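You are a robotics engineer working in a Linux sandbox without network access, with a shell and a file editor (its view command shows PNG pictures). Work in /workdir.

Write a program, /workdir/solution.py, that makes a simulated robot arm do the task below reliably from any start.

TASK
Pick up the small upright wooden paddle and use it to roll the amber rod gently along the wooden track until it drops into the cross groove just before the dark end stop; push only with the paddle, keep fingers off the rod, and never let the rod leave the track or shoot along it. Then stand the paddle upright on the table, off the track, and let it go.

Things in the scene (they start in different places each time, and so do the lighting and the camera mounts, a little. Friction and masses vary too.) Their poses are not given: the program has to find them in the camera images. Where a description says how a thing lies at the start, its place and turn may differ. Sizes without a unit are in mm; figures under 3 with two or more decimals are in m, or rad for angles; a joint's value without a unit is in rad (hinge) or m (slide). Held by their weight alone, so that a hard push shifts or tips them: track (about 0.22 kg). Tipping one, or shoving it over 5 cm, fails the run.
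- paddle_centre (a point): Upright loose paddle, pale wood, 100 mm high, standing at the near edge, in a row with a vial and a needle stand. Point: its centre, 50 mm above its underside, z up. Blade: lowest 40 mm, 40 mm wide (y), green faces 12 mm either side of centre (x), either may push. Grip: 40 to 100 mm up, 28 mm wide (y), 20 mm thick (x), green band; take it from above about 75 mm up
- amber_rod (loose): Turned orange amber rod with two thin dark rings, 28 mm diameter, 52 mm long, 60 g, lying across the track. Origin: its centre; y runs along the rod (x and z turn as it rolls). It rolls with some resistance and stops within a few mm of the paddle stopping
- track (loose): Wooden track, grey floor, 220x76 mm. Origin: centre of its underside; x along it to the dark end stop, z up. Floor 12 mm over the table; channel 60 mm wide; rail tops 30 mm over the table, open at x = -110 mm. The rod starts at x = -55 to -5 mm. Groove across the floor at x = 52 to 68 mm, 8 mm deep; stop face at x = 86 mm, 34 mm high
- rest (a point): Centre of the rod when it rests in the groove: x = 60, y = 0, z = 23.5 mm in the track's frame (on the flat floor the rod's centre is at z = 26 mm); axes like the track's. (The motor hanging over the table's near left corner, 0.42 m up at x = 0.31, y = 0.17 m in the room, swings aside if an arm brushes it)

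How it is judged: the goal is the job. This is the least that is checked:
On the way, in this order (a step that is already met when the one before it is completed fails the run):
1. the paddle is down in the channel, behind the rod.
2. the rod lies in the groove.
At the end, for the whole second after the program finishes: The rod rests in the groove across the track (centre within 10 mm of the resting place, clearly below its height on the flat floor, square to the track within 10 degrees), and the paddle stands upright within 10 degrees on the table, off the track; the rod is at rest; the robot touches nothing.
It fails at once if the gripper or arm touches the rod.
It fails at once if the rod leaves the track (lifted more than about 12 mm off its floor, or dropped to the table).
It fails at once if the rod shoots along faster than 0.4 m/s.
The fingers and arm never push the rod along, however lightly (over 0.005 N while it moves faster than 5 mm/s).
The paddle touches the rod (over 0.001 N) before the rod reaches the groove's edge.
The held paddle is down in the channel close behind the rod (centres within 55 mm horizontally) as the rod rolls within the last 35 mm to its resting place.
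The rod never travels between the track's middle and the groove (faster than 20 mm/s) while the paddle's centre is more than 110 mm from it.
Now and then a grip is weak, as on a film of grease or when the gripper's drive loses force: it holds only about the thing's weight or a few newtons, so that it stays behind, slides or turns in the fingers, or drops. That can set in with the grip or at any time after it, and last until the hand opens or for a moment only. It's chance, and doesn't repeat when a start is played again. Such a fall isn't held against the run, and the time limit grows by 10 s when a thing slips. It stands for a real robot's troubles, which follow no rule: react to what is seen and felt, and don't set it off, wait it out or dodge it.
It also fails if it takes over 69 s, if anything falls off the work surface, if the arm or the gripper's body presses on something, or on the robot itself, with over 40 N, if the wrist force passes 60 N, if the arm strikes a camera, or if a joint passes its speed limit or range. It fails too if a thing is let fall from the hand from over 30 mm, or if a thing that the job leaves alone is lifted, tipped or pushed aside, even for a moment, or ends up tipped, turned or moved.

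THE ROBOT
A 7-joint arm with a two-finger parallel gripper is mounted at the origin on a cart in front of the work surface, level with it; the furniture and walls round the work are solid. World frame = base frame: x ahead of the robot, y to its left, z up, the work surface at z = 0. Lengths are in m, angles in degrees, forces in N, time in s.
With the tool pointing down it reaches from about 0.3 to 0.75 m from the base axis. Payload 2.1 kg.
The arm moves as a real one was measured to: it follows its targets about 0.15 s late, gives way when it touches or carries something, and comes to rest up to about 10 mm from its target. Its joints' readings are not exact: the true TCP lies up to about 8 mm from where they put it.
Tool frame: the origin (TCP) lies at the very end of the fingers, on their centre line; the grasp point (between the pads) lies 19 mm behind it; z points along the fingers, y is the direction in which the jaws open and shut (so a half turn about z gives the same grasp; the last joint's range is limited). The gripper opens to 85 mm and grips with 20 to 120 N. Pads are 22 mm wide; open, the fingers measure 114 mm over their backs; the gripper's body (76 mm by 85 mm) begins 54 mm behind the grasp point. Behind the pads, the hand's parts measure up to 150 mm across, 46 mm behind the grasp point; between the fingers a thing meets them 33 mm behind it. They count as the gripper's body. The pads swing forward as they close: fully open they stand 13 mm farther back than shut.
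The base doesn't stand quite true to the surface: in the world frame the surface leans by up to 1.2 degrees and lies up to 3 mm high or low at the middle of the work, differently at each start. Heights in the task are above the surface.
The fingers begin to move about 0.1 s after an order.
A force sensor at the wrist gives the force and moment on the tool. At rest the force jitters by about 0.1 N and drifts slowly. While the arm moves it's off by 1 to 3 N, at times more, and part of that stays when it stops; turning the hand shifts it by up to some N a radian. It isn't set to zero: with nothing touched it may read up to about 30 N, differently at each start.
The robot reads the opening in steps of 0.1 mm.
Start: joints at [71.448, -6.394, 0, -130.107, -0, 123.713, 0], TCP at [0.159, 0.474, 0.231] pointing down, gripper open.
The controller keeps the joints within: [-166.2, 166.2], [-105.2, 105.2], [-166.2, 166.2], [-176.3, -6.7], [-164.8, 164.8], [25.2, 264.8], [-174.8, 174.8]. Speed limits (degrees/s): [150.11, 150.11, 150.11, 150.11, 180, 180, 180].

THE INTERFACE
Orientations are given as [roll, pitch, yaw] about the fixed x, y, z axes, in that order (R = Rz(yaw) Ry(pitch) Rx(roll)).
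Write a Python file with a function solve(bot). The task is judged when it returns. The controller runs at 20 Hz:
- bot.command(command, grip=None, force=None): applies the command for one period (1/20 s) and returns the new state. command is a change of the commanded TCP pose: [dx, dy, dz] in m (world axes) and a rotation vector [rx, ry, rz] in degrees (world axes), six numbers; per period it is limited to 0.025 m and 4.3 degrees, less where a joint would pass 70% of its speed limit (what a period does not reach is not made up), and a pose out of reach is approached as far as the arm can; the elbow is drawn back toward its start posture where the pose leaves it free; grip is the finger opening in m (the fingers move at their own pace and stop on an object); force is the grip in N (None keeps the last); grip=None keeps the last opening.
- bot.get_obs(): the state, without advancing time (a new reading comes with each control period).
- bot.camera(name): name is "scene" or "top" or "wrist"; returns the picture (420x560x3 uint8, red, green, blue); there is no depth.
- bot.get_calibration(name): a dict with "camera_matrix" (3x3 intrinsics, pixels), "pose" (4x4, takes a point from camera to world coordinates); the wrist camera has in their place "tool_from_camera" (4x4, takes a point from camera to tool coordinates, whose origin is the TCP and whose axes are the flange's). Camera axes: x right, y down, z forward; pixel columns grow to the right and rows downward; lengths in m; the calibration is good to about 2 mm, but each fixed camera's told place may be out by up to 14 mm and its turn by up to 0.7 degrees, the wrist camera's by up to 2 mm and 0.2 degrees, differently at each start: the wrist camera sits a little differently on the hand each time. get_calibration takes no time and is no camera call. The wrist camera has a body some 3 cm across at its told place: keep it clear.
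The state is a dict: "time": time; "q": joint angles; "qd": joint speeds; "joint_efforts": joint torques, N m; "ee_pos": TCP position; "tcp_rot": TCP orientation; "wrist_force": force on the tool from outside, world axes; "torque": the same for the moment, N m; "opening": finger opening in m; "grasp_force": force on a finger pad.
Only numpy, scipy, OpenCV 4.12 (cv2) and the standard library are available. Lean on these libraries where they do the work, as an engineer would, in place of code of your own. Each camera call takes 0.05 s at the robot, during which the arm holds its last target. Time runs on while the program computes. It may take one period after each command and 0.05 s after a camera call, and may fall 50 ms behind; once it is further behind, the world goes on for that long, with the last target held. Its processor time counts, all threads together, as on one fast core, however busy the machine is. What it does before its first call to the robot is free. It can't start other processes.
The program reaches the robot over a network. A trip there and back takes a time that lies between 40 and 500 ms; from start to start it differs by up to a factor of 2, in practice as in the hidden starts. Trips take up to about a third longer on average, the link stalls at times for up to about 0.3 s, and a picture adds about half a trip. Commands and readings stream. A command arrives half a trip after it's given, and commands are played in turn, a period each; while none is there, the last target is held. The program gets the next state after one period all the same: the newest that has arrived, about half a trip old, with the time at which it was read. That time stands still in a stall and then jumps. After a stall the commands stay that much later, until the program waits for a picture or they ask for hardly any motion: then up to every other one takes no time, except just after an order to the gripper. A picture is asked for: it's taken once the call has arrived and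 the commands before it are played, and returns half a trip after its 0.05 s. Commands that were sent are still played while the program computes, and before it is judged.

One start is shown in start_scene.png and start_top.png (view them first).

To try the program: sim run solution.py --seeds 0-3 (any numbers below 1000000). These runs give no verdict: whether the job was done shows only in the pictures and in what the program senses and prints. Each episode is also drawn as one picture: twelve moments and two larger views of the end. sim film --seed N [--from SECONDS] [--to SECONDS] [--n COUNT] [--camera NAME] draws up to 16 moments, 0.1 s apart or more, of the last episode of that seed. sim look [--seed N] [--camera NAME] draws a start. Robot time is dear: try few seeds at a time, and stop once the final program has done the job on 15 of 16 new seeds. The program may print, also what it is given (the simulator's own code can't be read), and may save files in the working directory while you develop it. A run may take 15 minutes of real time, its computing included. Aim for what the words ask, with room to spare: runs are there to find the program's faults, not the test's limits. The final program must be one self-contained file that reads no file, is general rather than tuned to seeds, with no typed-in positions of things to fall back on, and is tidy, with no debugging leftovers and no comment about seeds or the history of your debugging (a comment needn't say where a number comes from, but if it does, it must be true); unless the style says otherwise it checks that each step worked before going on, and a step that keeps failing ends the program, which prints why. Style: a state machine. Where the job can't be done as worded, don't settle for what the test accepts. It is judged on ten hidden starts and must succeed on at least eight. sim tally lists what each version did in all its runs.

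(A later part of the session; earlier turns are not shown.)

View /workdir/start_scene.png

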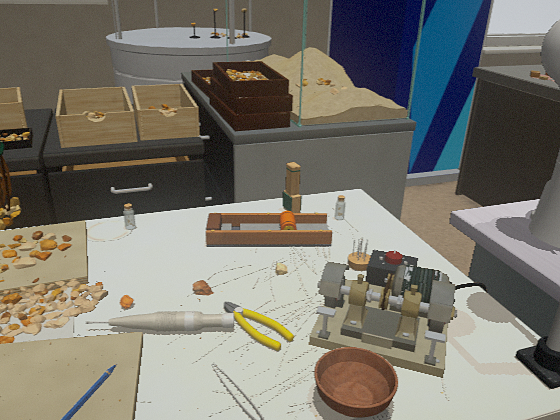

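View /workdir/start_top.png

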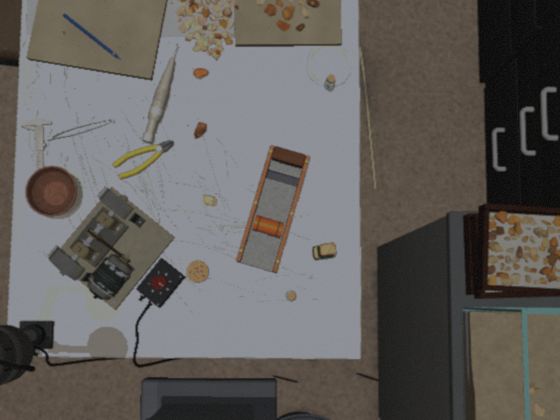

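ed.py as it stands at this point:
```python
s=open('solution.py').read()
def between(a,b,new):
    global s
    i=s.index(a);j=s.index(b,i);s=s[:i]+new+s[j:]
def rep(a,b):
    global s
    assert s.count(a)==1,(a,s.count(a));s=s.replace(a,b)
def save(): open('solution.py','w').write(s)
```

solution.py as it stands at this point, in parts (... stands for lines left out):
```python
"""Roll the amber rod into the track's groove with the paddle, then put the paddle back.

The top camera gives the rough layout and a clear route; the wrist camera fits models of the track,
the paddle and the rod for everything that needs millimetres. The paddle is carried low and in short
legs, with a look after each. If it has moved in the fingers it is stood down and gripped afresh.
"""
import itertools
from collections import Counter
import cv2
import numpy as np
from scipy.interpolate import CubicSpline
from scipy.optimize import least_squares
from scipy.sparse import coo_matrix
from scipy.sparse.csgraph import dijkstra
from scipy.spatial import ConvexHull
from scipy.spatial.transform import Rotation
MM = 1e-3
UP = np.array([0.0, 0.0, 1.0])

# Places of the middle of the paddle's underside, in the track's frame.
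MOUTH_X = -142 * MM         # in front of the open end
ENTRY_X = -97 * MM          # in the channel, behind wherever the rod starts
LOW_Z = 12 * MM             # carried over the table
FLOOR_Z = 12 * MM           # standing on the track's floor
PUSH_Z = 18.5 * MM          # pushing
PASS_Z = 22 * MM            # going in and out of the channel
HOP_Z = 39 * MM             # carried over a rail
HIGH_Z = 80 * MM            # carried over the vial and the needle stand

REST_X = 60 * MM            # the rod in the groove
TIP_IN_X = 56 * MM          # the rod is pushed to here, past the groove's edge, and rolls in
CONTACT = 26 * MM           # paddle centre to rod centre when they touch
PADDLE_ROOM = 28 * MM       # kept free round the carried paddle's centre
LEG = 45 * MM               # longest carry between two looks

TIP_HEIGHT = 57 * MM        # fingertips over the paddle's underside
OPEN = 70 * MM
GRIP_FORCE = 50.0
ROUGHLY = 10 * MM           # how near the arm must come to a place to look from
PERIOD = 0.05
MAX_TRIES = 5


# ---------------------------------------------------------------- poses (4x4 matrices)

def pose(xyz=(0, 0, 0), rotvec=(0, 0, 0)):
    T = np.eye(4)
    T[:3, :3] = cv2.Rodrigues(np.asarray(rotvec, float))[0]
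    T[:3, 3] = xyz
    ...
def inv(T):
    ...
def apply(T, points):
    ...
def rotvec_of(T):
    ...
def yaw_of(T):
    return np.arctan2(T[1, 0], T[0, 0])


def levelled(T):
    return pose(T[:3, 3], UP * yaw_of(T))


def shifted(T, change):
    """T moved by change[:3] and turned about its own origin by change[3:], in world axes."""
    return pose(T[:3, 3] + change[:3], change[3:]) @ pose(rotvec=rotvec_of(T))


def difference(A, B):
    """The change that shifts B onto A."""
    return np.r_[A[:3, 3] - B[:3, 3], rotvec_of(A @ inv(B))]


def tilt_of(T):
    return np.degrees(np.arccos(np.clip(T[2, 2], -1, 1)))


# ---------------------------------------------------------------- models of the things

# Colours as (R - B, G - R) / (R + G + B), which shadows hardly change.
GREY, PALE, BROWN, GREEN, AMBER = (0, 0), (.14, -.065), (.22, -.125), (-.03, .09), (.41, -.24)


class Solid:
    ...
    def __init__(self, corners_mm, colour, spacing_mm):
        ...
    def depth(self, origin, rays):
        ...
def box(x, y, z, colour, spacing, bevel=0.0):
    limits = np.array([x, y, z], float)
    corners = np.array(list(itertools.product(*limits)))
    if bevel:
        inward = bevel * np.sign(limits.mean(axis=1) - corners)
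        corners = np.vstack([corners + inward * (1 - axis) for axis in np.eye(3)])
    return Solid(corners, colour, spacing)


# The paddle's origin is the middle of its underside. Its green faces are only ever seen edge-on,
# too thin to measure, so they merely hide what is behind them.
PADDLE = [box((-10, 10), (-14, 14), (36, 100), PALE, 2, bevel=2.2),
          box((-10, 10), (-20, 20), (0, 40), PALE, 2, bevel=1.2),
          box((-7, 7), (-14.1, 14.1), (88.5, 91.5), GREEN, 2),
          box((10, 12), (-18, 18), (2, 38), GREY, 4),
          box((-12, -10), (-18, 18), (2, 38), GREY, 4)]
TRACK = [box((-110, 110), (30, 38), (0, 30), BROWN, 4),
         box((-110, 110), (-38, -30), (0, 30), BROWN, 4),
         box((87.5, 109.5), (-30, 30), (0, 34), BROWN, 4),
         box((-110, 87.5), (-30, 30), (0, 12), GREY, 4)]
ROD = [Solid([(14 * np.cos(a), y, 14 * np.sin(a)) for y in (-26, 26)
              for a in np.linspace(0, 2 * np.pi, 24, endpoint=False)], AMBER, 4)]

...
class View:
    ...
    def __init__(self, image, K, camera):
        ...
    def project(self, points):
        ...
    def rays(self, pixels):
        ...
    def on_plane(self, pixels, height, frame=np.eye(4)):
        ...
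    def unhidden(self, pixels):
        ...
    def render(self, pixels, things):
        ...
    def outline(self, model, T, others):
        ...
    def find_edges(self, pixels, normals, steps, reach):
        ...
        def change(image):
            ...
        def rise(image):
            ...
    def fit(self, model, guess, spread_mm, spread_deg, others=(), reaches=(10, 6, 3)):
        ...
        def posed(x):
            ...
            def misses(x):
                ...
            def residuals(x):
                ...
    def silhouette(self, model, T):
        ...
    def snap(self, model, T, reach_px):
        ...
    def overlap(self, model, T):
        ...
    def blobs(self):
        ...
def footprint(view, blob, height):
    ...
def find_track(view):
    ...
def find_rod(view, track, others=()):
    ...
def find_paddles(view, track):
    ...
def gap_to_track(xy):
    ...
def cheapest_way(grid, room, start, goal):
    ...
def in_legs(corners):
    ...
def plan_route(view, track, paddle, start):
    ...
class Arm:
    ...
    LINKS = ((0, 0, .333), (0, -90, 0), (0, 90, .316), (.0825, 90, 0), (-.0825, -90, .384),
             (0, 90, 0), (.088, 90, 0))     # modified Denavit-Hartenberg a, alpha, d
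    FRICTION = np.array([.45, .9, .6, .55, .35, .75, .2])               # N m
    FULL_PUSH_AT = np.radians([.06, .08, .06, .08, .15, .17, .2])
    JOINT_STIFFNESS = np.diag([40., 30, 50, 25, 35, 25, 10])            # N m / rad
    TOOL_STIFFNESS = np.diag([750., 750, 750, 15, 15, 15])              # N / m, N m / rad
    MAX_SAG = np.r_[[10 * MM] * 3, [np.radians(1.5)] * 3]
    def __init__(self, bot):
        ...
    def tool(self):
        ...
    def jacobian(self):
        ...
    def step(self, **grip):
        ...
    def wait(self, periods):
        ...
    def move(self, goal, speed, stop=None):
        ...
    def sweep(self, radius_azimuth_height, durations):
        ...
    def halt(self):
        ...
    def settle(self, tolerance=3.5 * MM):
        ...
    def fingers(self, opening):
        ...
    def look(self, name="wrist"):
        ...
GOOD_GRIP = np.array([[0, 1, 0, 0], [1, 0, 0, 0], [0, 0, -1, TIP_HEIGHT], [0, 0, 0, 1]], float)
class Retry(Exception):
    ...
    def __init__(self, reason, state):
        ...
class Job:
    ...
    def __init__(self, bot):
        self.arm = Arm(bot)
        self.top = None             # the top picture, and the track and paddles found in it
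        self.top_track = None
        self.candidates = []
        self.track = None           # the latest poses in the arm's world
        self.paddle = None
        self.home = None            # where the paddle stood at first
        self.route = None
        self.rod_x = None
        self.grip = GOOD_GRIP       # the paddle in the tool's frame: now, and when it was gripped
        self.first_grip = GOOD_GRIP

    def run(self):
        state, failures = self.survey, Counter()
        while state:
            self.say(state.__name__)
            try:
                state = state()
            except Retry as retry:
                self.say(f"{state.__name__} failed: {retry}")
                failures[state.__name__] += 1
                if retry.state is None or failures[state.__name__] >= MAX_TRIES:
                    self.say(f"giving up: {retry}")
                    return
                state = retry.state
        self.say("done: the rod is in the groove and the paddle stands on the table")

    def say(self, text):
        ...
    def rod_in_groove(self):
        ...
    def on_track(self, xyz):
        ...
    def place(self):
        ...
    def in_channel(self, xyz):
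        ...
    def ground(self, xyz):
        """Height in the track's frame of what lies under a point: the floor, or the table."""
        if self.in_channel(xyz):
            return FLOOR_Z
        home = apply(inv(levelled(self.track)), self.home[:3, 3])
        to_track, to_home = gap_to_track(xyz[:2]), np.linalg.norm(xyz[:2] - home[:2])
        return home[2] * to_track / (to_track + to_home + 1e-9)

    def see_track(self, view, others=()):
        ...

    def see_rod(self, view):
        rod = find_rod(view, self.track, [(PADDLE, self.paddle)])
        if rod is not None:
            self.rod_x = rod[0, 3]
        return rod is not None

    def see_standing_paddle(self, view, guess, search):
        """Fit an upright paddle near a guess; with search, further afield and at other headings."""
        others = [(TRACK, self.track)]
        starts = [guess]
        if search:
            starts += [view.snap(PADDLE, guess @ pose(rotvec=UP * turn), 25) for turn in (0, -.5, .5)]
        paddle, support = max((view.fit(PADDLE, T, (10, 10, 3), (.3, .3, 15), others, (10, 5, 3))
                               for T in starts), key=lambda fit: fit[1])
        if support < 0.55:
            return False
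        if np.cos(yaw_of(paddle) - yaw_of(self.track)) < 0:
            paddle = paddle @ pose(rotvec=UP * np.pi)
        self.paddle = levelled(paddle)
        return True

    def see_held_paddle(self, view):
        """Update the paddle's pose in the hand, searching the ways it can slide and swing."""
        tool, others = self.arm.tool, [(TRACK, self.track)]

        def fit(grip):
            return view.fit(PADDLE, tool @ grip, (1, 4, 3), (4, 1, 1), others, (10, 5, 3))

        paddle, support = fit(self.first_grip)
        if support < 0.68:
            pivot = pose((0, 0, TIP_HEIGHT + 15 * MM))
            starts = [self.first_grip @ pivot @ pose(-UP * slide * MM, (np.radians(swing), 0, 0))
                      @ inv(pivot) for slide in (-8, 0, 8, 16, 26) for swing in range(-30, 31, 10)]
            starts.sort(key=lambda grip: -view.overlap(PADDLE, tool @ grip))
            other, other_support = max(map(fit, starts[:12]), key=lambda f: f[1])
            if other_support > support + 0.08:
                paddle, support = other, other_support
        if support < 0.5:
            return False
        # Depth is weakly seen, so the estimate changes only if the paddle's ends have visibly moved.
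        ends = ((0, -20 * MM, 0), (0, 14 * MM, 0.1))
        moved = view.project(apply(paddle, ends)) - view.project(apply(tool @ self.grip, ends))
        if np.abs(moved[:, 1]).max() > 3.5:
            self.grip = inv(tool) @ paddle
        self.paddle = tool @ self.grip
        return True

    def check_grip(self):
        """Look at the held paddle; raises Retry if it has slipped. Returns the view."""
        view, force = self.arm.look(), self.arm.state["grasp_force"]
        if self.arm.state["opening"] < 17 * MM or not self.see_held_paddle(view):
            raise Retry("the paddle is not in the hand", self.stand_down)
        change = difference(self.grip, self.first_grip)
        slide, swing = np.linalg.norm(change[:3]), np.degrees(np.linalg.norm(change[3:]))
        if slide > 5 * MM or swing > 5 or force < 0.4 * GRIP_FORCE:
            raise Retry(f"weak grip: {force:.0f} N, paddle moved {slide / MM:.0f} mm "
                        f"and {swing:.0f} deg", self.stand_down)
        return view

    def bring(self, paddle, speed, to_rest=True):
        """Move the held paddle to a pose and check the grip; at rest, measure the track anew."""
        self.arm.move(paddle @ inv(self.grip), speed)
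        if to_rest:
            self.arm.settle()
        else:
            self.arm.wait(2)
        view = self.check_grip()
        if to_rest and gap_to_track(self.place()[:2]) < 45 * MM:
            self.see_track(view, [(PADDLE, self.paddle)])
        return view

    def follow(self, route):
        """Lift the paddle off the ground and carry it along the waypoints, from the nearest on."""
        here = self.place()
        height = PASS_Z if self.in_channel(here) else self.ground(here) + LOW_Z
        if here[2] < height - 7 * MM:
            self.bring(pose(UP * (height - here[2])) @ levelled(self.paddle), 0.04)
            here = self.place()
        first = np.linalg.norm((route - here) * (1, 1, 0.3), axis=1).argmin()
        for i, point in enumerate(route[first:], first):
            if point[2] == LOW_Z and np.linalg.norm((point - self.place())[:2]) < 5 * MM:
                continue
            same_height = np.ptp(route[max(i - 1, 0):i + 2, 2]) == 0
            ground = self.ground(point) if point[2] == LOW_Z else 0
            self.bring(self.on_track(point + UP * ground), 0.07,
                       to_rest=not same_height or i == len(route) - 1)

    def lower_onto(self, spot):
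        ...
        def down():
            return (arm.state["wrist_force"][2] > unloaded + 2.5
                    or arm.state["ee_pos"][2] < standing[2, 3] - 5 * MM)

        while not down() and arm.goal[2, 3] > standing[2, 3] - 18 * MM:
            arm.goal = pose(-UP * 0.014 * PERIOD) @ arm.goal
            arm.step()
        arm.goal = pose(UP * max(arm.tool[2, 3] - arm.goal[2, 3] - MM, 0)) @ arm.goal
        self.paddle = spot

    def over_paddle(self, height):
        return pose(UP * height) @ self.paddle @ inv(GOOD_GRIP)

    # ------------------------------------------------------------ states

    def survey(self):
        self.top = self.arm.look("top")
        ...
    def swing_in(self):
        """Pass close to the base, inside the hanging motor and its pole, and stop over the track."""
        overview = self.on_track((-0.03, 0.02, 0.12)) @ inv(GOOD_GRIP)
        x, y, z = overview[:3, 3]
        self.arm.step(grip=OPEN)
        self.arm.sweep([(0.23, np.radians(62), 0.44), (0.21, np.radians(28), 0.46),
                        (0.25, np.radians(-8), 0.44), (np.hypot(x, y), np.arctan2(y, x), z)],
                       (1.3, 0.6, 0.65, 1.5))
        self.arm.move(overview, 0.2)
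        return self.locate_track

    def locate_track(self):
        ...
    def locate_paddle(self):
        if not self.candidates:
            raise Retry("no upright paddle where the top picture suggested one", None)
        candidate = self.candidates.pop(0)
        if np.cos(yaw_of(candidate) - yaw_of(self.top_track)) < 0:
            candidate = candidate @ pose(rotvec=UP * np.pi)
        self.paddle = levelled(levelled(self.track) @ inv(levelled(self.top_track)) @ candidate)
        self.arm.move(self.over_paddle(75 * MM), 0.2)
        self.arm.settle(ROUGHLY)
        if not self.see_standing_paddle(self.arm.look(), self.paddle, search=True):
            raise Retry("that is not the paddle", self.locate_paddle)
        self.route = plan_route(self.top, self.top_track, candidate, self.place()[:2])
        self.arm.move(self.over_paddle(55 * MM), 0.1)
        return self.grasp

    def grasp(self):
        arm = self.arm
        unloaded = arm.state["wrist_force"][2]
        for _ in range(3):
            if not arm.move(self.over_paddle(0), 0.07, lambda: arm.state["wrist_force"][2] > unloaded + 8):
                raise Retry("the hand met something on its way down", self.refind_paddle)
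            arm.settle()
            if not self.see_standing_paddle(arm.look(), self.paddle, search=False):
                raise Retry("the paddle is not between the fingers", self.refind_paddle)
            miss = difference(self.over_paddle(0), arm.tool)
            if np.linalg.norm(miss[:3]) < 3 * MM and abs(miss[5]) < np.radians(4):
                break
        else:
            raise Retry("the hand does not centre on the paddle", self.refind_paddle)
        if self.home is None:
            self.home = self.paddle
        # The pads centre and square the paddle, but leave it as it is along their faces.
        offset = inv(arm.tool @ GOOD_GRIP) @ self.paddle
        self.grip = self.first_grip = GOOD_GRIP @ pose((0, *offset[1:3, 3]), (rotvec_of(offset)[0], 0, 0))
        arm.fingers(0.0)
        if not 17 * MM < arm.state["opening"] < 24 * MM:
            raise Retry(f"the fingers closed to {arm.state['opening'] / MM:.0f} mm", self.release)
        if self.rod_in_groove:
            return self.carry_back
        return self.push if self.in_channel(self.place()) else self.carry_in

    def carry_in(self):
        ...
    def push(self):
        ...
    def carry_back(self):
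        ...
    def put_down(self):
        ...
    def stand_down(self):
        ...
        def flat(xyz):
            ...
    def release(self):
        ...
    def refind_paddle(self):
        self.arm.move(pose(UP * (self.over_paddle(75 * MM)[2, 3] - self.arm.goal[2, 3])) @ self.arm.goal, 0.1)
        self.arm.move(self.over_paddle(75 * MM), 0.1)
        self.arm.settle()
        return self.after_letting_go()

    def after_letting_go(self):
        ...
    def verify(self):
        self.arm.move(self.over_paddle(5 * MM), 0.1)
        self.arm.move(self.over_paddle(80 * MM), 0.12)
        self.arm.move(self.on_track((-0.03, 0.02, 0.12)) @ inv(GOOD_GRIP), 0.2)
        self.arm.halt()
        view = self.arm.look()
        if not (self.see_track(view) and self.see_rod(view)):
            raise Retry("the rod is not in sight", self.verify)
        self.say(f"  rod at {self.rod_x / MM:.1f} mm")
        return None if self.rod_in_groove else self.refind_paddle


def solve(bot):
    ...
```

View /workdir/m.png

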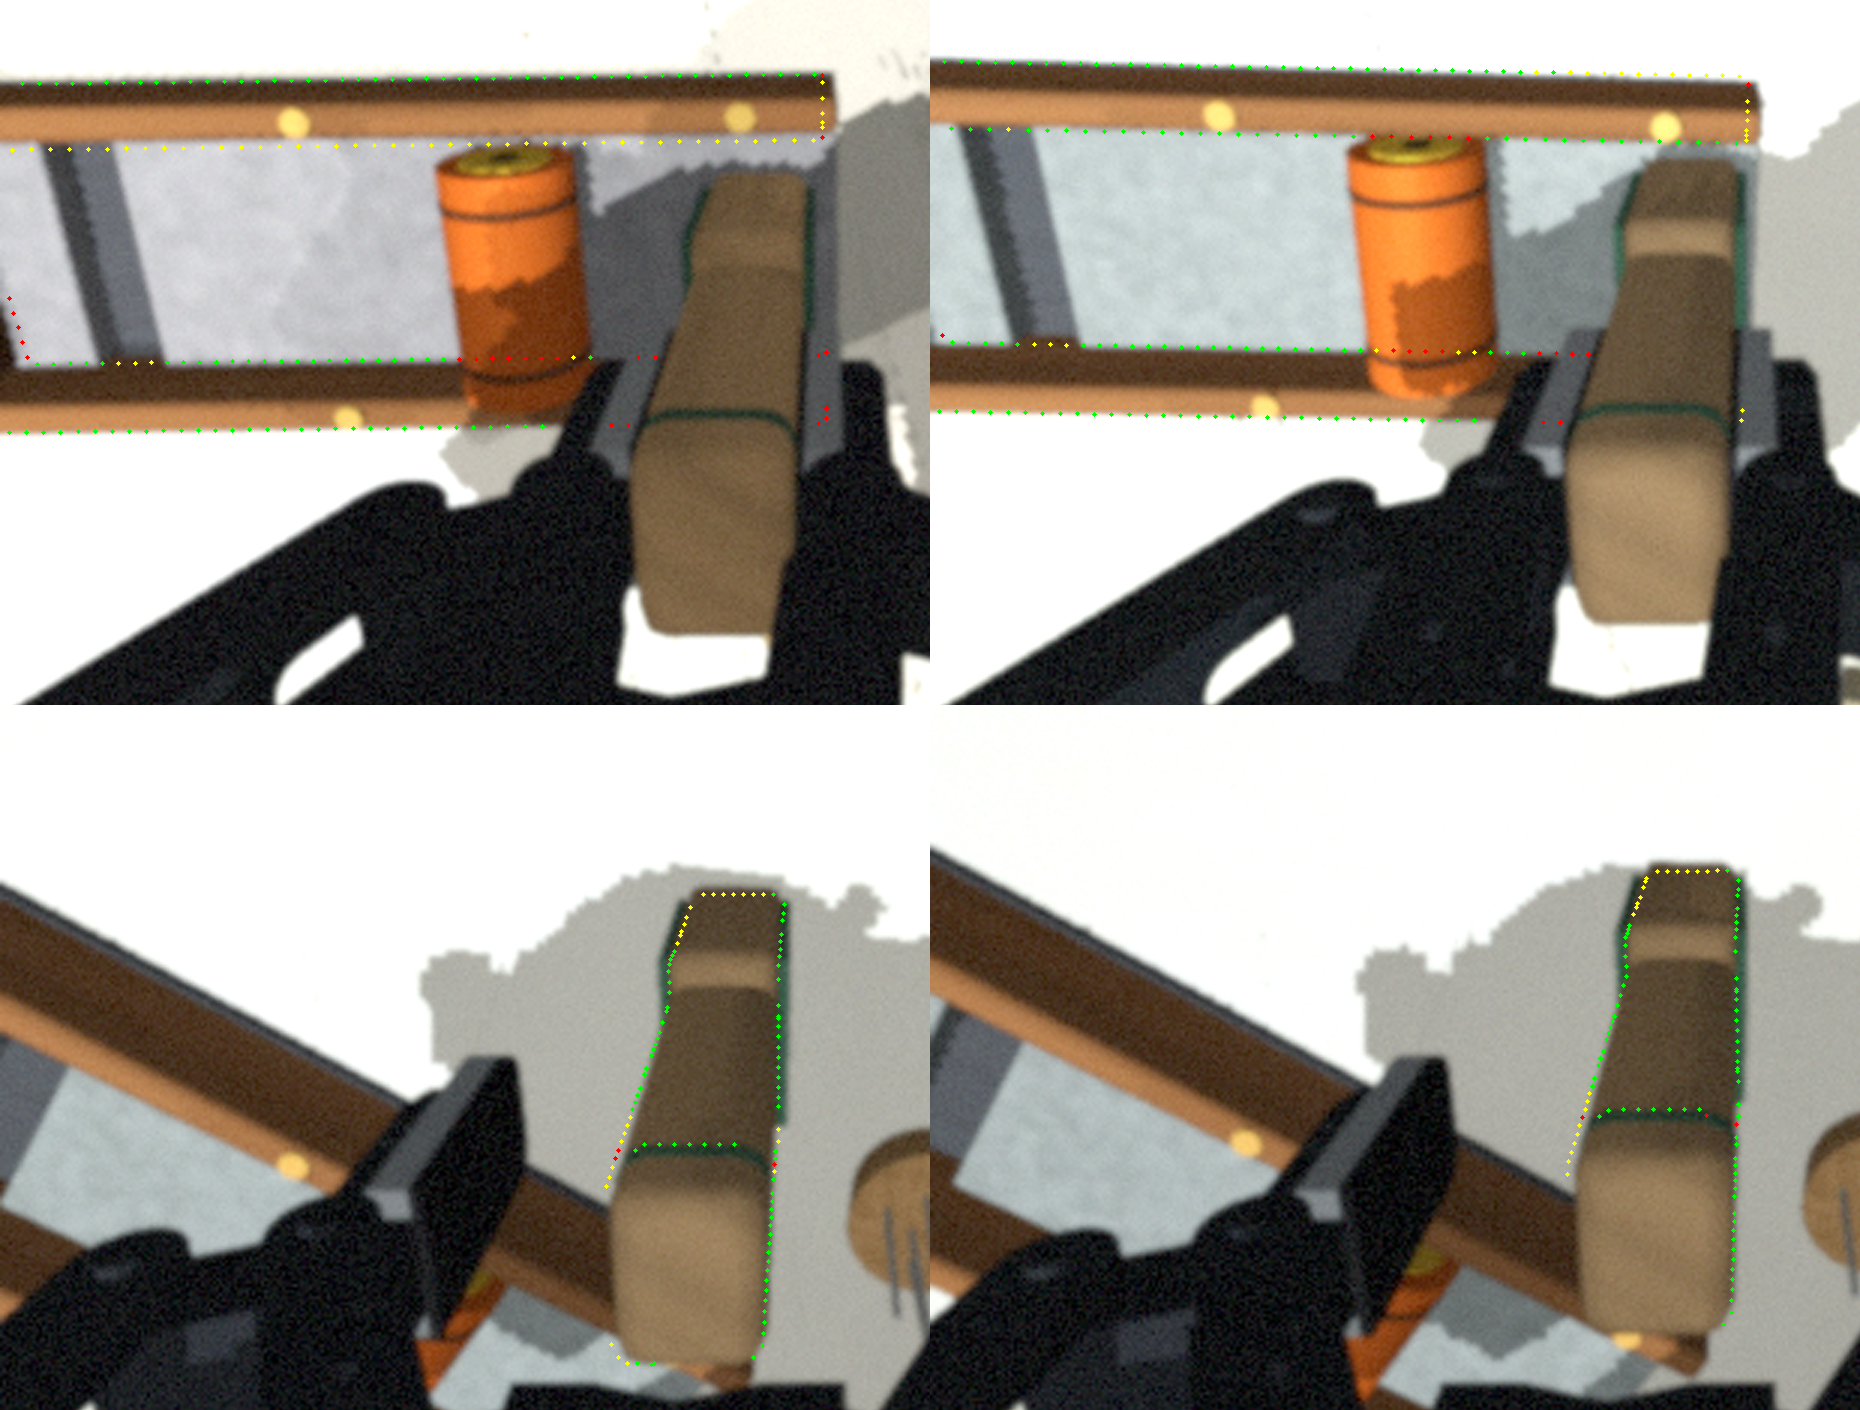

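```bash
cd /workdir; python3 - <<'E'
from ed import *
between("def tilt_of","# ---------------------------------------------------------------- models","")
rep("PUSH_Z = 18.5 * MM          #","PUSH_Z = 17.5 * MM          #")
rep("box((-110, 110), (30, 38)","box((-111, 110), (30, 38)");rep("box((-110, 110), (-38, -30)","box((-111, 110), (-38, -30)");rep("box((-110, 87.5)","box((-111, 87.5)")
rep("TRACK = [box","# The track's edges, where the pictures show them.\nTRACK = [box")
between("    def see_standing_paddle","    def see_held_paddle",'''    def see_standing_paddle(self, view, search):
        """Refine the standing paddle's pose; with search, look further off and at other headings."""
        guess, others = levelled(self.paddle), [(TRACK, self.track)]
        starts = [guess]
        if search:
            starts += [view.snap(PADDLE, guess @ pose(rotvec=UP * turn), reach)
                       for turn, reach in ((0, 25), (-.5, 25), (.5, 25), (0, 70))]
        paddle, support = max((view.fit(PADDLE, T, (10, 10, 3), (.9, .9, 15), others, (10, 5, 3))
                               for T in starts), key=lambda fit: fit[1])
        if support < 0.55:
            return False
        self.paddle = facing(paddle, self.track)
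        if not self.in_channel(self.place()):
            self.table_spot = self.paddle[:3, 3]
        return True

''')
rep("def shifted(T","def facing(T, other):\n    \"\"\"T, or T turned half round, whichever heads the same way as the other pose.\"\"\"\n    return T if T[:3, 0] @ other[:3, 0] > 0 else T @ pose(rotvec=UP * np.pi)\n\n\ndef shifted(T")
rep("""        candidate = self.candidates.pop(0)
        if np.cos(yaw_of(candidate) - yaw_of(self.top_track)) < 0:
            candidate = candidate @ pose(rotvec=UP * np.pi)
""","""        candidate = facing(self.candidates.pop(0), self.top_track)
""")
import ed
ed.s=ed.s.replace("look(), self.paddle, search","look(), search")
rep("""        if self.home is None:
            self.home = self.paddle
""","")
rep("self.home = None            # where the paddle stood at first","self.table_spot = None      # where the paddle last stood on the table")
rep("""        home = apply(inv(levelled(self.track)), self.home[:3, 3])
        to_track, to_home = gap_to_track(xyz[:2]), np.linalg.norm(xyz[:2] - home[:2])
        return home[2] * to_track / (to_track + to_home + 1e-9)""","""        spot = apply(inv(levelled(self.track)), self.table_spot)
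        to_track, to_spot = gap_to_track(xyz[:2]), np.linalg.norm(xyz[:2] - spot[:2])
        return spot[2] * to_track / (to_track + to_spot + 1e-9)""")
rep("""        if to_rest and gap_to_track(self.place()[:2]) < 45 * MM:""","""        x, y, _ = self.place()
        if to_rest and x > MOUTH_X - 10 * MM and abs(y) < 15 * MM:""")
rep("check the grip; at rest, measure the track anew.","check the grip. At rest in line with the track,\n        measure the track anew.")
rep("""        first = np.linalg.norm((route - here) * (1, 1, 0.3), axis=1).argmin()
""","""        first = 0
        if not self.in_channel(here):
            on_table = (route[:, 2] < HOP_Z) & (gap_to_track(route[:, :2]) > 0)
            first = np.where(on_table, np.linalg.norm((route - here)[:, :2], axis=1), np.inf).argmin()
""")
rep("""        if self.arm.state["opening"] < 17 * MM or not self.see_held_paddle(view):
""","""        self.paddle = self.arm.tool @ self.grip
        if self.arm.state["opening"] < 17 * MM or not self.see_held_paddle(view):
""")
rep("""            return (arm.state["wrist_force"][2] > unloaded + 2.5
                    or arm.state["ee_pos"][2] < standing[2, 3] - 5 * MM)""","""            height = arm.state["ee_pos"][2] - standing[2, 3]
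            felt = arm.state["wrist_force"][2] - unloaded
            return height < -5 * MM or felt > (2.5 if height < 5 * MM else 6)""")
rep("""            self.say(state.__name__)
""","""            if self.arm.state["time"] > MAX_TIME:
                self.say("giving up: out of time")
                return
            self.say(state.__name__)
""")
rep("MAX_TRIES = 5\n","MAX_TRIES = 5\nMAX_TIME = 90.0\n")
rep("""        self.arm.move(pose(UP * (self.over_paddle(75 * MM)[2, 3] - self.arm.goal[2, 3])) @ self.arm.goal, 0.1)
        self.arm.move(self.over_paddle(75 * MM), 0.1)
""","""        \"\"\"Rise clear of the paddle and look again from above.\"\"\"
        above = self.over_paddle(75 * MM)
        self.arm.move(pose(UP * (above[2, 3] - self.arm.goal[2, 3])) @ self.arm.goal, 0.1)
        self.arm.move(above, 0.1)
""")
rep("""        overview = self.on_track((-0.03, 0.02, 0.12)) @ inv(GOOD_GRIP)
""","""        overview = self.over_track()
""")
rep("self.arm.move(self.on_track((-0.03, 0.02, 0.12)) @ inv(GOOD_GRIP), 0.2)","self.arm.move(self.over_track(), 0.2)")
rep("""    def over_paddle(self, height):
""","""    def over_track(self):
        \"\"\"The hand's pose for a view of the whole track.\"\"\"
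        return self.on_track((-0.03, 0.02, 0.12)) @ inv(GOOD_GRIP)

    def over_paddle(self, height):
        \"\"\"The hand's pose at a height above its grip on the paddle.\"\"\"
""")
rep("then put the paddle back.","then stand the paddle down.")
save()
E
python3 -m pyflakes solution.py 2>&1 | head; awk 'length>104{print FILENAME": "FNR": "length}' solution.py; cat solution.py; sim tally
```

```text
solution.py: 523: 107
solution.py: 800: 107
solution.py: 812: 106
"""Roll the amber rod into the track's groove with the paddle, then stand the paddle down.

The top camera gives the rough layout and a clear route; the wrist camera fits models of the track,
the paddle and the rod for everything that needs millimetres. The paddle is carried low and in short
legs, with a look after each. If it has moved in the fingers it is stood down and gripped afresh.
"""
import itertools
from collections import Counter

import cv2
import numpy as np
from scipy.interpolate import CubicSpline
from scipy.optimize import least_squares
from scipy.sparse import coo_matrix
from scipy.sparse.csgraph import dijkstra
from scipy.spatial import ConvexHull
from scipy.spatial.transform import Rotation

MM = 1e-3
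UP = np.array([0.0, 0.0, 1.0])

# Places of the middle of the paddle's underside, in the track's frame.
MOUTH_X = -142 * MM         # in front of the open end
ENTRY_X = -97 * MM          # in the channel, behind wherever the rod starts
LOW_Z = 12 * MM             # carried over the table
FLOOR_Z = 12 * MM           # standing on the track's floor
PUSH_Z = 17.5 * MM          # pushing
PASS_Z = 22 * MM            # going in and out of the channel
HOP_Z = 39 * MM             # carried over a rail
HIGH_Z = 80 * MM            # carried over the vial and the needle stand

REST_X = 60 * MM            # the rod in the groove
TIP_IN_X = 56 * MM          # the rod is pushed to here, past the groove's edge, and rolls in
CONTACT = 26 * MM           # paddle centre to rod centre when they touch
PADDLE_ROOM = 28 * MM       # kept free round the carried paddle's centre
LEG = 45 * MM               # longest carry between two looks

TIP_HEIGHT = 57 * MM        # fingertips over the paddle's underside
OPEN = 70 * MM
GRIP_FORCE = 50.0
ROUGHLY = 10 * MM           # how near the arm must come to a place to look from
PERIOD = 0.05
MAX_TRIES = 5
MAX_TIME = 90.0


# ---------------------------------------------------------------- poses (4x4 matrices)

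def pose(xyz=(0, 0, 0), rotvec=(0, 0, 0)):
    T = np.eye(4)
    T[:3, :3] = cv2.Rodrigues(np.asarray(rotvec, float))[0]
    T[:3, 3] = xyz
    return T


def inv(T):
    return np.linalg.inv(T)


def apply(T, points):
    return np.asarray(points) @ T[:3, :3].T + T[:3, 3]


def rotvec_of(T):
    return Rotation.from_matrix(T[:3, :3]).as_rotvec()


def yaw_of(T):
    return np.arctan2(T[1, 0], T[0, 0])


def levelled(T):
    return pose(T[:3, 3], UP * yaw_of(T))


def facing(T, other):
    """T, or T turned half round, whichever heads the same way as the other pose."""
    return T if T[:3, 0] @ other[:3, 0] > 0 else T @ pose(rotvec=UP * np.pi)


def shifted(T, change):
    """T moved by change[:3] and turned about its own origin by change[3:], in world axes."""
    return pose(T[:3, 3] + change[:3], change[3:]) @ pose(rotvec=rotvec_of(T))


def difference(A, B):
    """The change that shifts B onto A."""
    return np.r_[A[:3, 3] - B[:3, 3], rotvec_of(A @ inv(B))]


# ---------------------------------------------------------------- models of the things

# Colours as (R - B, G - R) / (R + G + B), which shadows hardly change.
GREY, PALE, BROWN, GREEN, AMBER = (0, 0), (.14, -.065), (.22, -.125), (-.03, .09), (.41, -.24)


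class Solid:
    """A convex part of one colour: its bounding planes and points along its edges."""

    def __init__(self, corners_mm, colour, spacing_mm):
        self.corners = np.array(corners_mm, float) * MM
        self.colour = np.array(colour, float)
        hull = ConvexHull(self.corners)
        self.planes = np.unique(hull.equations.round(7), axis=0)
        points, tangents = [], []
        for i, neighbours in enumerate(hull.neighbors):
            for k, j in enumerate(neighbours):
                if j > i and hull.equations[i, :3] @ hull.equations[j, :3] < 0.999:
                    a, b = self.corners[np.delete(hull.simplices[i], k)]
                    length = np.linalg.norm(b - a)
                    n = int(length / (spacing_mm * MM))
                    points += [a + (b - a) * (m + 0.5) / n for m in range(n)]
                    tangents += [(b - a) / length] * n
        self.points = np.reshape(points, (-1, 3))
        self.tangents = np.reshape(tangents, (-1, 3))

    def depth(self, origin, rays):
        """How far along each ray the solid begins; inf where the ray misses it."""
        slope = rays @ self.planes[:, :3].T
        slope[np.abs(slope) < 1e-12] = 1e-12
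        t = -(self.planes[:, :3] @ origin + self.planes[:, 3]) / slope
        enter = np.where(slope < 0, t, -np.inf).max(axis=1)
        leave = np.where(slope > 0, t, np.inf).min(axis=1)
        return np.where(enter < leave, enter, np.inf)


def box(x, y, z, colour, spacing, bevel=0.0):
    limits = np.array([x, y, z], float)
    corners = np.array(list(itertools.product(*limits)))
    if bevel:
        inward = bevel * np.sign(limits.mean(axis=1) - corners)
        corners = np.vstack([corners + inward * (1 - axis) for axis in np.eye(3)])
    return Solid(corners, colour, spacing)


# The paddle's origin is the middle of its underside. Its green faces are only ever seen edge-on,
# too thin to measure, so they merely hide what is behind them.
PADDLE = [box((-10, 10), (-14, 14), (36, 100), PALE, 2, bevel=2.2),
          box((-10, 10), (-20, 20), (0, 40), PALE, 2, bevel=1.2),
          box((-7, 7), (-14.1, 14.1), (88.5, 91.5), GREEN, 2),
          box((10, 12), (-18, 18), (2, 38), GREY, 4),
          box((-12, -10), (-18, 18), (2, 38), GREY, 4)]
# The track's edges, where the pictures show them.
TRACK = [box((-111, 110), (30, 38), (0, 30), BROWN, 4),
         box((-111, 110), (-38, -30), (0, 30), BROWN, 4),
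         box((87.5, 109.5), (-30, 30), (0, 34), BROWN, 4),
         box((-111, 87.5), (-30, 30), (0, 12), GREY, 4)]
ROD = [Solid([(14 * np.cos(a), y, 14 * np.sin(a)) for y in (-26, 26)
              for a in np.linspace(0, 2 * np.pi, 24, endpoint=False)], AMBER, 4)]


# ---------------------------------------------------------------- vision

class View:
    """One picture with its camera pose, reduced to white-balanced colour ratios."""

    def __init__(self, image, K, camera):
        self.K, self.camera, self.from_world = K, camera, inv(camera)
        self.eye = camera[:3, 3]
        rgb = cv2.GaussianBlur(image.astype(np.float32), (0, 0), 0.7)
        sample = rgb[::6, ::6].reshape(-1, 3)
        lightness = sample.min(axis=1)
        table = np.median(sample[lightness >= np.percentile(lightness, 88)], axis=0)
        r, g, b = cv2.split(rgb * (1 / table).astype(np.float32))
        total = r + g + b
        self.rgb = cv2.merge([r, g, b])
        self.light = total / 3
        self.tint = cv2.merge([r - b, g - r])
        self.chroma = self.tint / (total + 0.05)[..., None]
        black = ((self.light < 0.13) & (np.abs(self.tint).max(axis=2) < 0.05)).astype(np.uint8)
        black = cv2.morphologyEx(black, cv2.MORPH_OPEN, np.ones((5, 5), np.uint8))
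        self.fingers = cv2.dilate(black, np.ones((7, 7), np.uint8)) > 0
        self.wood = (self.chroma[..., 0] > 0.075) & (self.chroma[..., 1] < 0) & (black == 0)
        self.green = (self.chroma[..., 1] > 0.08) & (self.tint[..., 1] > 0.04)

    def project(self, points):
        p = apply(self.from_world, points) @ self.K.T
        return p[..., :2] / p[..., 2:]

    def rays(self, pixels):
        pixels = np.reshape(pixels, (-1, 2))
        return np.c_[pixels, np.ones(len(pixels))] @ (self.camera[:3, :3] @ inv(self.K)).T

    def on_plane(self, pixels, height, frame=np.eye(4)):
        """Where the pixels' rays meet the plane z = height of a frame, in that frame."""
        eye, rays = apply(inv(frame), self.eye), self.rays(pixels) @ frame[:3, :3]
        return eye + rays * ((height - eye[2]) / rays[:, 2:])

    def unhidden(self, pixels):
        u, v = np.round(pixels).astype(int).T
        h, w = self.fingers.shape
        inside = (u > 2) & (u < w - 3) & (v > 2) & (v < h - 3)
        return inside & ~self.fingers[v.clip(0, h - 1), u.clip(0, w - 1)]

    def render(self, pixels, things):
        """The colour and depth that posed models give the pixels."""
        rays = self.rays(pixels)
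        colour, nearest = np.zeros((len(rays), 2)), np.full(len(rays), np.inf)
        for model, T in things:
            eye, local = apply(inv(T), self.eye), rays @ T[:3, :3]
            for solid in model:
                depth = solid.depth(eye, local)
                colour[depth < nearest] = solid.colour
                nearest = np.minimum(nearest, depth)
        return colour, nearest

    def outline(self, model, T, others):
        """Visible model edge points with a change of colour: points, normals, colour steps."""
        points = np.vstack([s.points for s in model])
        tangents = np.vstack([s.tangents for s in model])
        pixels = self.project(apply(T, points))
        along = self.project(apply(T, points + MM * tangents)) - pixels
        normals = along[:, ::-1] * (1, -1) / (np.linalg.norm(along, axis=1, keepdims=True) + 1e-9)
        things = [(model, T), *others]
        ahead, depth_a = self.render(pixels + 0.03 * normals, things)
        behind, depth_b = self.render(pixels - 0.03 * normals, things)
        own_depth = apply(self.from_world @ T, points)[:, 2]
        step = ahead - behind
        keep = ((np.linalg.norm(step, axis=1) > 0.13) & self.unhidden(pixels)
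                & (np.minimum(depth_a, depth_b) > own_depth - 4 * MM))
        # Foreshortened edges are thinned out, so that they do not outvote the others.
        kept = np.flatnonzero(keep)
        cells = np.c_[np.round(pixels[kept] / 3), np.round(normals[kept] * step[kept, :1] * 6)]
        kept = kept[np.unique(cells, axis=0, return_index=True)[1]]
        return points[kept], normals[kept], step[kept]

    def find_edges(self, pixels, normals, steps, reach):
        """Offset along each normal of the best matching colour edge, and whether there is one."""
        offsets = np.arange(-reach - 1, reach + 1.1, 0.5)
        grid = (pixels[:, None] + offsets[:, None] * normals[:, None]).astype(np.float32)
        offsets = offsets[2:-2]
        unit = steps / (steps ** 2).sum(axis=1, keepdims=True)

        def change(image):
            profile = cv2.remap(image, grid, None, cv2.INTER_LINEAR, borderMode=cv2.BORDER_REPLICATE)
            return profile[:, 4:] - profile[:, :-4]

        def rise(image):
            return np.maximum(np.einsum("nkc,nc->nk", change(image), unit), 0)

        # The colour ratios pick the edge; the plain colour gradient places it without their bias.
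        strength = np.sqrt(rise(self.chroma) * rise(self.tint))
        best = (strength * np.exp(-0.5 * (offsets / reach) ** 2)).argmax(axis=1)
        near = np.abs(offsets - offsets[best, None]) <= 2
        weights = np.linalg.norm(change(self.rgb), axis=2) ** 3 * strength * near + 1e-12
        found = strength[np.arange(len(best)), best] > 0.22
        return weights @ offsets / weights.sum(axis=1), found

    def fit(self, model, guess, spread_mm, spread_deg, others=(), reaches=(10, 6, 3)):
        """Refine a pose on the model's edges. The spreads say, along the model's own axes, how far
        it may be from the guess. Returns the pose and the share of its outline that was found."""
        spread = np.r_[np.multiply(spread_mm, MM), np.radians(spread_deg)]
        x = np.zeros(6)

        def posed(x):
            return guess @ pose((x * spread)[:3], (x * spread)[3:])

        for reach in reaches:
            points, normals, steps = self.outline(model, posed(x), others)
            if len(points) < 8:
                return guess, 0.0
            pixels = self.project(apply(posed(x), points))
            offsets, found = self.find_edges(pixels, normals, steps, reach)
            edges = pixels + offsets[:, None] * normals

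            def misses(x):
                return ((self.project(apply(posed(x), points)) - edges) * normals).sum(axis=1)

            def residuals(x):
                miss = misses(x)[found]
                return np.r_[0.4 * miss / np.sqrt(1 + (2.5 * miss / reach) ** 2), x]

            x = least_squares(residuals, x, method="lm", ftol=1e-3, x_scale=1.0).x

        # Long sides and short ends count equally: matching sides alone say little about a slide.
        good = found & (np.abs(misses(x)) < 1.5)
        sides = np.abs(normals @ np.linalg.eigh(normals.T @ normals)[1][:, 1]) > 0.7
        return posed(x), float(np.mean([good[group].mean() for group in (sides, ~sides)
                                        if group.sum() >= 4]))

    def silhouette(self, model, T):
        mask = np.zeros(self.wood.shape, np.uint8)
        for solid in model:
            if solid.colour.any():
                corners = np.round(8 * self.project(apply(T, solid.corners))).astype(np.int32)
                cv2.fillConvexPoly(mask, cv2.convexHull(corners), 1, shift=3)
        return mask

    def snap(self, model, T, reach_px):
        """Shift a rough pose, at its height, to where its silhouette best covers wood."""
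        mask = self.silhouette(model, T)
        u, v, w, h = cv2.boundingRect(cv2.dilate(mask, np.ones((11, 11), np.uint8)))
        if w == 0:
            return T
        seen = np.pad((self.wood | self.green).astype(np.float32), reach_px)
        match = cv2.matchTemplate(seen[v:v + h + 2 * reach_px, u:u + w + 2 * reach_px],
                                  mask[v:v + h, u:u + w].astype(np.float32), cv2.TM_CCOEFF)
        shift = np.subtract(cv2.minMaxLoc(match)[3], reach_px)
        middle = apply(T, np.vstack([s.corners for s in model]).mean(axis=0))
        return pose(self.on_plane(self.project(middle) + shift, middle[2])[0] - middle) @ T

    def overlap(self, model, T):
        """Intersection over union of a silhouette and the wood in and just round it."""
        mask = self.silhouette(model, T)
        seen = (self.wood | self.green) & (cv2.dilate(mask, np.ones((11, 11), np.uint8)) > 0)
        return np.count_nonzero(seen & (mask > 0)) / max(np.count_nonzero(seen | (mask > 0)), 1)

    def blobs(self):
        """Pixel lists of the wood-coloured patches."""
        mask = cv2.morphologyEx((self.wood | self.green).astype(np.uint8), cv2.MORPH_CLOSE,
                                np.ones((3, 3), np.uint8))
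        contours, _ = cv2.findContours(mask, cv2.RETR_LIST, cv2.CHAIN_APPROX_NONE)
        return [c[:, 0].astype(float) for c in contours if cv2.contourArea(c, oriented=True) < -8]


def footprint(view, blob, height):
    """Centre, length, width and heading of a patch that lies at the given height."""
    points = view.on_plane(blob, height)[:, :2].astype(np.float32)
    centre, (a, b), angle = cv2.minAreaRect(points)
    return np.array(centre), max(a, b), min(a, b), np.radians(angle if a >= b else angle + 90)


def find_track(view):
    """The track's pose from a picture that shows all of it, and the fit's quality."""
    fits = [(None, 0.0)]
< truncated lines 329-627 >
...()):
        track, support = view.fit(TRACK, levelled(self.track), (2, 4, 3), (.5, .5, 2), others,
                                  (10, 5, 3))
        if support > 0.42:
            self.track = track
        return support > 0.42

    def see_rod(self, view):
        rod = find_rod(view, self.track, [(PADDLE, self.paddle)])
        if rod is not None:
            self.rod_x = rod[0, 3]
        return rod is not None

    def see_standing_paddle(self, view, search):
        """Refine the standing paddle's pose; with search, look further off and at other headings."""
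        guess, others = levelled(self.paddle), [(TRACK, self.track)]
        starts = [guess]
        if search:
            starts += [view.snap(PADDLE, guess @ pose(rotvec=UP * turn), reach)
                       for turn, reach in ((0, 25), (-.5, 25), (.5, 25), (0, 70))]
        paddle, support = max((view.fit(PADDLE, T, (10, 10, 3), (.9, .9, 15), others, (10, 5, 3))
                               for T in starts), key=lambda fit: fit[1])
        if support < 0.55:
            return False
        self.paddle = facing(paddle, self.track)
        if not self.in_channel(self.place()):
            self.table_spot = self.paddle[:3, 3]
        return True

    def see_held_paddle(self, view):
        """Update the paddle's pose in the hand, searching the ways it can slide and swing."""
        tool, others = self.arm.tool, [(TRACK, self.track)]

        def fit(grip):
            return view.fit(PADDLE, tool @ grip, (1, 4, 3), (4, 1, 1), others, (10, 5, 3))

        paddle, support = fit(self.first_grip)
        if support < 0.68:
            pivot = pose((0, 0, TIP_HEIGHT + 15 * MM))
            starts = [self.first_grip @ pivot @ pose(-UP * slide * MM, (np.radians(swing), 0, 0))
                      @ inv(pivot) for slide in (-8, 0, 8, 16, 26) for swing in range(-30, 31, 10)]
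            starts.sort(key=lambda grip: -view.overlap(PADDLE, tool @ grip))
            other, other_support = max(map(fit, starts[:12]), key=lambda f: f[1])
            if other_support > support + 0.08:
                paddle, support = other, other_support
        if support < 0.5:
            return False
        # Depth is weakly seen, so the estimate changes only if the paddle's ends have visibly moved.
        ends = ((0, -20 * MM, 0), (0, 14 * MM, 0.1))
        moved = view.project(apply(paddle, ends)) - view.project(apply(tool @ self.grip, ends))
        if np.abs(moved[:, 1]).max() > 3.5:
            self.grip = inv(tool) @ paddle
        self.paddle = tool @ self.grip
        return True

    def check_grip(self):
        """Look at the held paddle; raises Retry if it has slipped. Returns the view."""
        view, force = self.arm.look(), self.arm.state["grasp_force"]
        self.paddle = self.arm.tool @ self.grip
        if self.arm.state["opening"] < 17 * MM or not self.see_held_paddle(view):
            raise Retry("the paddle is not in the hand", self.stand_down)
        change = difference(self.grip, self.first_grip)
        slide, swing = np.linalg.norm(change[:3]), np.degrees(np.linalg.norm(change[3:]))
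        if slide > 5 * MM or swing > 5 or force < 0.4 * GRIP_FORCE:
            raise Retry(f"weak grip: {force:.0f} N, paddle moved {slide / MM:.0f} mm "
                        f"and {swing:.0f} deg", self.stand_down)
        return view

    def bring(self, paddle, speed, to_rest=True):
        """Move the held paddle to a pose and check the grip. At rest in line with the track,
        measure the track anew."""
        self.arm.move(paddle @ inv(self.grip), speed)
        if to_rest:
            self.arm.settle()
        else:
            self.arm.wait(2)
        view = self.check_grip()
        x, y, _ = self.place()
        if to_rest and x > MOUTH_X - 10 * MM and abs(y) < 15 * MM:
            self.see_track(view, [(PADDLE, self.paddle)])
        return view

    def follow(self, route):
        """Lift the paddle off the ground and carry it along the waypoints, from the nearest on."""
        here = self.place()
        height = PASS_Z if self.in_channel(here) else self.ground(here) + LOW_Z
        if here[2] < height - 7 * MM:
            self.bring(pose(UP * (height - here[2])) @ levelled(self.paddle), 0.04)
            here = self.place()
        first = 0
        if not self.in_channel(here):
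            on_table = (route[:, 2] < HOP_Z) & (gap_to_track(route[:, :2]) > 0)
            first = np.where(on_table, np.linalg.norm((route - here)[:, :2], axis=1), np.inf).argmin()
        for i, point in enumerate(route[first:], first):
            if point[2] == LOW_Z and np.linalg.norm((point - self.place())[:2]) < 5 * MM:
                continue
            same_height = np.ptp(route[max(i - 1, 0):i + 2, 2]) == 0
            ground = self.ground(point) if point[2] == LOW_Z else 0
            self.bring(self.on_track(point + UP * ground), 0.07,
                       to_rest=not same_height or i == len(route) - 1)

    def lower_onto(self, spot):
        """Lower the held paddle onto a standing pose until the wrist feels it or it must be down."""
        arm = self.arm
        unloaded, standing = arm.state["wrist_force"][2], spot @ inv(self.grip)

        def down():
            height = arm.state["ee_pos"][2] - standing[2, 3]
            felt = arm.state["wrist_force"][2] - unloaded
            return height < -5 * MM or felt > (2.5 if height < 5 * MM else 6)

        while not down() and arm.goal[2, 3] > standing[2, 3] - 18 * MM:
            arm.goal = pose(-UP * 0.014 * PERIOD) @ arm.goal
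            arm.step()
        arm.goal = pose(UP * max(arm.tool[2, 3] - arm.goal[2, 3] - MM, 0)) @ arm.goal
        self.paddle = spot

    def over_track(self):
        """The hand's pose for a view of the whole track."""
        return self.on_track((-0.03, 0.02, 0.12)) @ inv(GOOD_GRIP)

    def over_paddle(self, height):
        """The hand's pose at a height above its grip on the paddle."""
        return pose(UP * height) @ self.paddle @ inv(GOOD_GRIP)

    # ------------------------------------------------------------ states

    def survey(self):
        self.top = self.arm.look("top")
        self.top_track, support = find_track(self.top)
        if support < 0.5:
            raise Retry("no track in the top picture", self.survey)
        self.candidates = find_paddles(self.top, self.top_track)
        if not self.candidates:
            raise Retry("no paddle in the top picture", self.survey)
        self.track = levelled(self.top_track)
        return self.swing_in

    def swing_in(self):
        """Pass close to the base, inside the hanging motor and its pole, and stop over the track."""
        overview = self.over_track()
        x, y, z = overview[:3, 3]
        self.arm.step(grip=OPEN)
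        self.arm.sweep([(0.23, np.radians(62), 0.44), (0.21, np.radians(28), 0.46),
                        (0.25, np.radians(-8), 0.44), (np.hypot(x, y), np.arctan2(y, x), z)],
                       (1.3, 0.6, 0.65, 1.5))
        self.arm.move(overview, 0.2)
        return self.locate_track

    def locate_track(self):
        self.arm.settle(ROUGHLY)
        view = self.arm.look()
        guess = view.snap(TRACK, self.track, 60)
        track, support = view.fit(TRACK, guess, (20, 20, 15), (.5, .5, 5), reaches=(12, 8, 4, 3))
        if support < 0.55:
            raise Retry("the wrist camera does not find the track", self.locate_track)
        self.track = track
        return self.locate_paddle

    def locate_paddle(self):
        if not self.candidates:
            raise Retry("no upright paddle where the top picture suggested one", None)
        candidate = facing(self.candidates.pop(0), self.top_track)
        self.paddle = levelled(levelled(self.track) @ inv(levelled(self.top_track)) @ candidate)
        self.arm.move(self.over_paddle(75 * MM), 0.2)
        self.arm.settle(ROUGHLY)
        if not self.see_standing_paddle(self.arm.look(), search=True):
            raise Retry("that is not the paddle", self.locate_paddle)
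        self.route = plan_route(self.top, self.top_track, candidate, self.place()[:2])
        self.arm.move(self.over_paddle(55 * MM), 0.1)
        return self.grasp

    def grasp(self):
        arm = self.arm
        unloaded = arm.state["wrist_force"][2]
        for _ in range(3):
            if not arm.move(self.over_paddle(0), 0.07, lambda: arm.state["wrist_force"][2] > unloaded + 8):
                raise Retry("the hand met something on its way down", self.refind_paddle)
            arm.settle()
            if not self.see_standing_paddle(arm.look(), search=False):
                raise Retry("the paddle is not between the fingers", self.refind_paddle)
            miss = difference(self.over_paddle(0), arm.tool)
            if np.linalg.norm(miss[:3]) < 3 * MM and abs(miss[5]) < np.radians(4):
                break
        else:
            raise Retry("the hand does not centre on the paddle", self.refind_paddle)
        # The pads centre and square the paddle, but leave it as it is along their faces.
        offset = inv(arm.tool @ GOOD_GRIP) @ self.paddle
        self.grip = self.first_grip = GOOD_GRIP @ pose((0, *offset[1:3, 3]), (rotvec_of(offset)[0], 0, 0))
        arm.fingers(0.0)
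        if not 17 * MM < arm.state["opening"] < 24 * MM:
            raise Retry(f"the fingers closed to {arm.state['opening'] / MM:.0f} mm", self.release)
        if self.rod_in_groove:
            return self.carry_back
        return self.push if self.in_channel(self.place()) else self.carry_in

    def carry_in(self):
        self.follow(self.route)
        if not self.in_channel(self.place()):
            raise Retry("the paddle is not in the channel", self.carry_in)
        return self.push

    def push(self):
        """Advance in stages, each aimed from a fresh look at track, paddle and rod."""
        view = self.bring(self.on_track((self.place()[0], 0, PUSH_Z)), 0.03)
        for _ in range(12):
            if not self.see_rod(view):
                raise Retry("the rod is not in sight", self.push)
            x = self.place()[0]
            self.say(f"  paddle at {x / MM:.1f} mm, rod at {self.rod_x / MM:.1f} mm")
            if self.rod_in_groove:
                return self.carry_back
            if not x < self.rod_x < REST_X:
                raise Retry("the rod is where the paddle cannot push it to the groove", None)
            gap = self.rod_x - CONTACT - x
            left = TIP_IN_X - self.rod_x
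            if gap > 15 * MM:
                advance, speed = gap - 5 * MM, 0.06
            elif left > 22 * MM:
                advance, speed = min(gap + left - 14 * MM, LEG), 0.028
            else:
                advance, speed = max(gap + left, 2 * MM), 0.02
            view = self.bring(self.on_track((x + advance, 0, PUSH_Z)), speed)
        raise Retry("the rod does not reach the groove", self.push)

    def carry_back(self):
        """Retrace the route to its first waypoint on the table that is well off the track."""
        here = self.place()
        route = self.route[::-1]
        clear = (route[:, 2] == LOW_Z) & (gap_to_track(route[:, :2]) > 45 * MM)
        if clear.any():
            route = route[:clear.argmax() + 1]
        if self.in_channel(here):
            legs = int(max(here[0] - ENTRY_X, 0) / (1.5 * LEG)) + 1
            route = np.vstack([np.linspace((here[0], 0, PASS_Z), route[0], legs + 1)[1:-1], route])
        self.follow(route)
        return self.put_down

    def put_down(self):
        here = self.place()
        self.lower_onto(self.on_track((*here[:2], self.ground(here))))
        return self.release

    def stand_down(self):
        """After a slip: right the paddle over the nearest flat ground and lower it onto that."""
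        def flat(xyz):
            return self.in_channel(xyz) or gap_to_track(xyz[:2]) > 26 * MM

        self.arm.halt()
        if self.arm.state["opening"] < 15 * MM or not self.see_held_paddle(self.arm.look()):
            return self.release
        here = self.place()
        spot = min(filter(flat, [here, *self.route]), key=lambda p: np.linalg.norm((p - here)[:2]))
        if self.in_channel(spot):
            spot = np.array([max(spot[0] - 5 * MM, ENTRY_X), 0, 0])
        ground = self.ground(spot)
        heading = pose(rotvec=UP * (yaw_of(self.paddle) - yaw_of(self.track)))
        self.arm.move(self.on_track((*spot[:2], max(here[2], ground))) @ heading @ inv(self.grip), 0.04)
        self.arm.wait(3)
        self.lower_onto(self.on_track((*spot[:2], ground)) @ heading)
        return self.release

    def release(self):
        self.arm.fingers(OPEN)
        return self.after_letting_go()

    def refind_paddle(self):
        """Rise clear of the paddle and look again from above."""
        above = self.over_paddle(75 * MM)
        self.arm.move(pose(UP * (above[2, 3] - self.arm.goal[2, 3])) @ self.arm.goal, 0.1)
        self.arm.move(above, 0.1)
        self.arm.settle()
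        return self.after_letting_go()

    def after_letting_go(self):
        """See where the paddle stands, and so what is left to do."""
        spot = self.place()
        spot[2] = self.ground(spot)
        self.paddle = pose(self.on_track(spot)[:3, 3], UP * yaw_of(self.paddle))
        if not self.see_standing_paddle(self.arm.look(), search=True):
            raise Retry("the paddle does not stand where it was let go", self.refind_paddle)
        if self.rod_in_groove and gap_to_track(self.place()[:2]) > 30 * MM:
            return self.verify
        return self.grasp

    def verify(self):
        self.arm.move(self.over_paddle(5 * MM), 0.1)
        self.arm.move(self.over_paddle(80 * MM), 0.12)
        self.arm.move(self.over_track(), 0.2)
        self.arm.halt()
        view = self.arm.look()
        if not (self.see_track(view) and self.see_rod(view)):
            raise Retry("the rod is not in sight", self.verify)
        self.say(f"  rod at {self.rod_x / MM:.1f} mm")
        return None if self.rod_in_groove else self.refind_paddle


def solve(bot):
    Job(bot).run()
version 1, p0.py: 1 runs, on seeds 0; peak wrist force 0 N, highest fall 0 mm, largest shift of a thing to be left alone 0 mm
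version 2, p1.py: 1 runs, on seeds 0; peak wrist force 2 N, highest fall 0 mm, largest shift of a thing to be left alone 0 mm
version 3, dev.py: 1 runs, on seeds 0; peak wrist force 10 N, highest fall 0 mm, largest shift of a thing to be left alone 0 mm
version 4, dev.py: 1 runs, on seeds 5; peak wrist force 3 N, highest fall 0 mm, largest shift of a thing to be left alone 0 mm
version 5, dev.py: 3 runs, on seeds 2-4; peak wrist force 7 N, highest fall 9 mm, largest shift of a thing to be left alone 0 mm
version 6, dev.py: 1 runs, on seeds 7; peak wrist force 7 N, highest fall 2 mm, largest shift of a thing to be left alone 0 mm
version 7, dev.py: 1 runs, on seeds 12; peak wrist force 4 N, highest fall 4 mm, largest shift of a thing to be left alone 0 mm
The program as it stands hasn't run.
```

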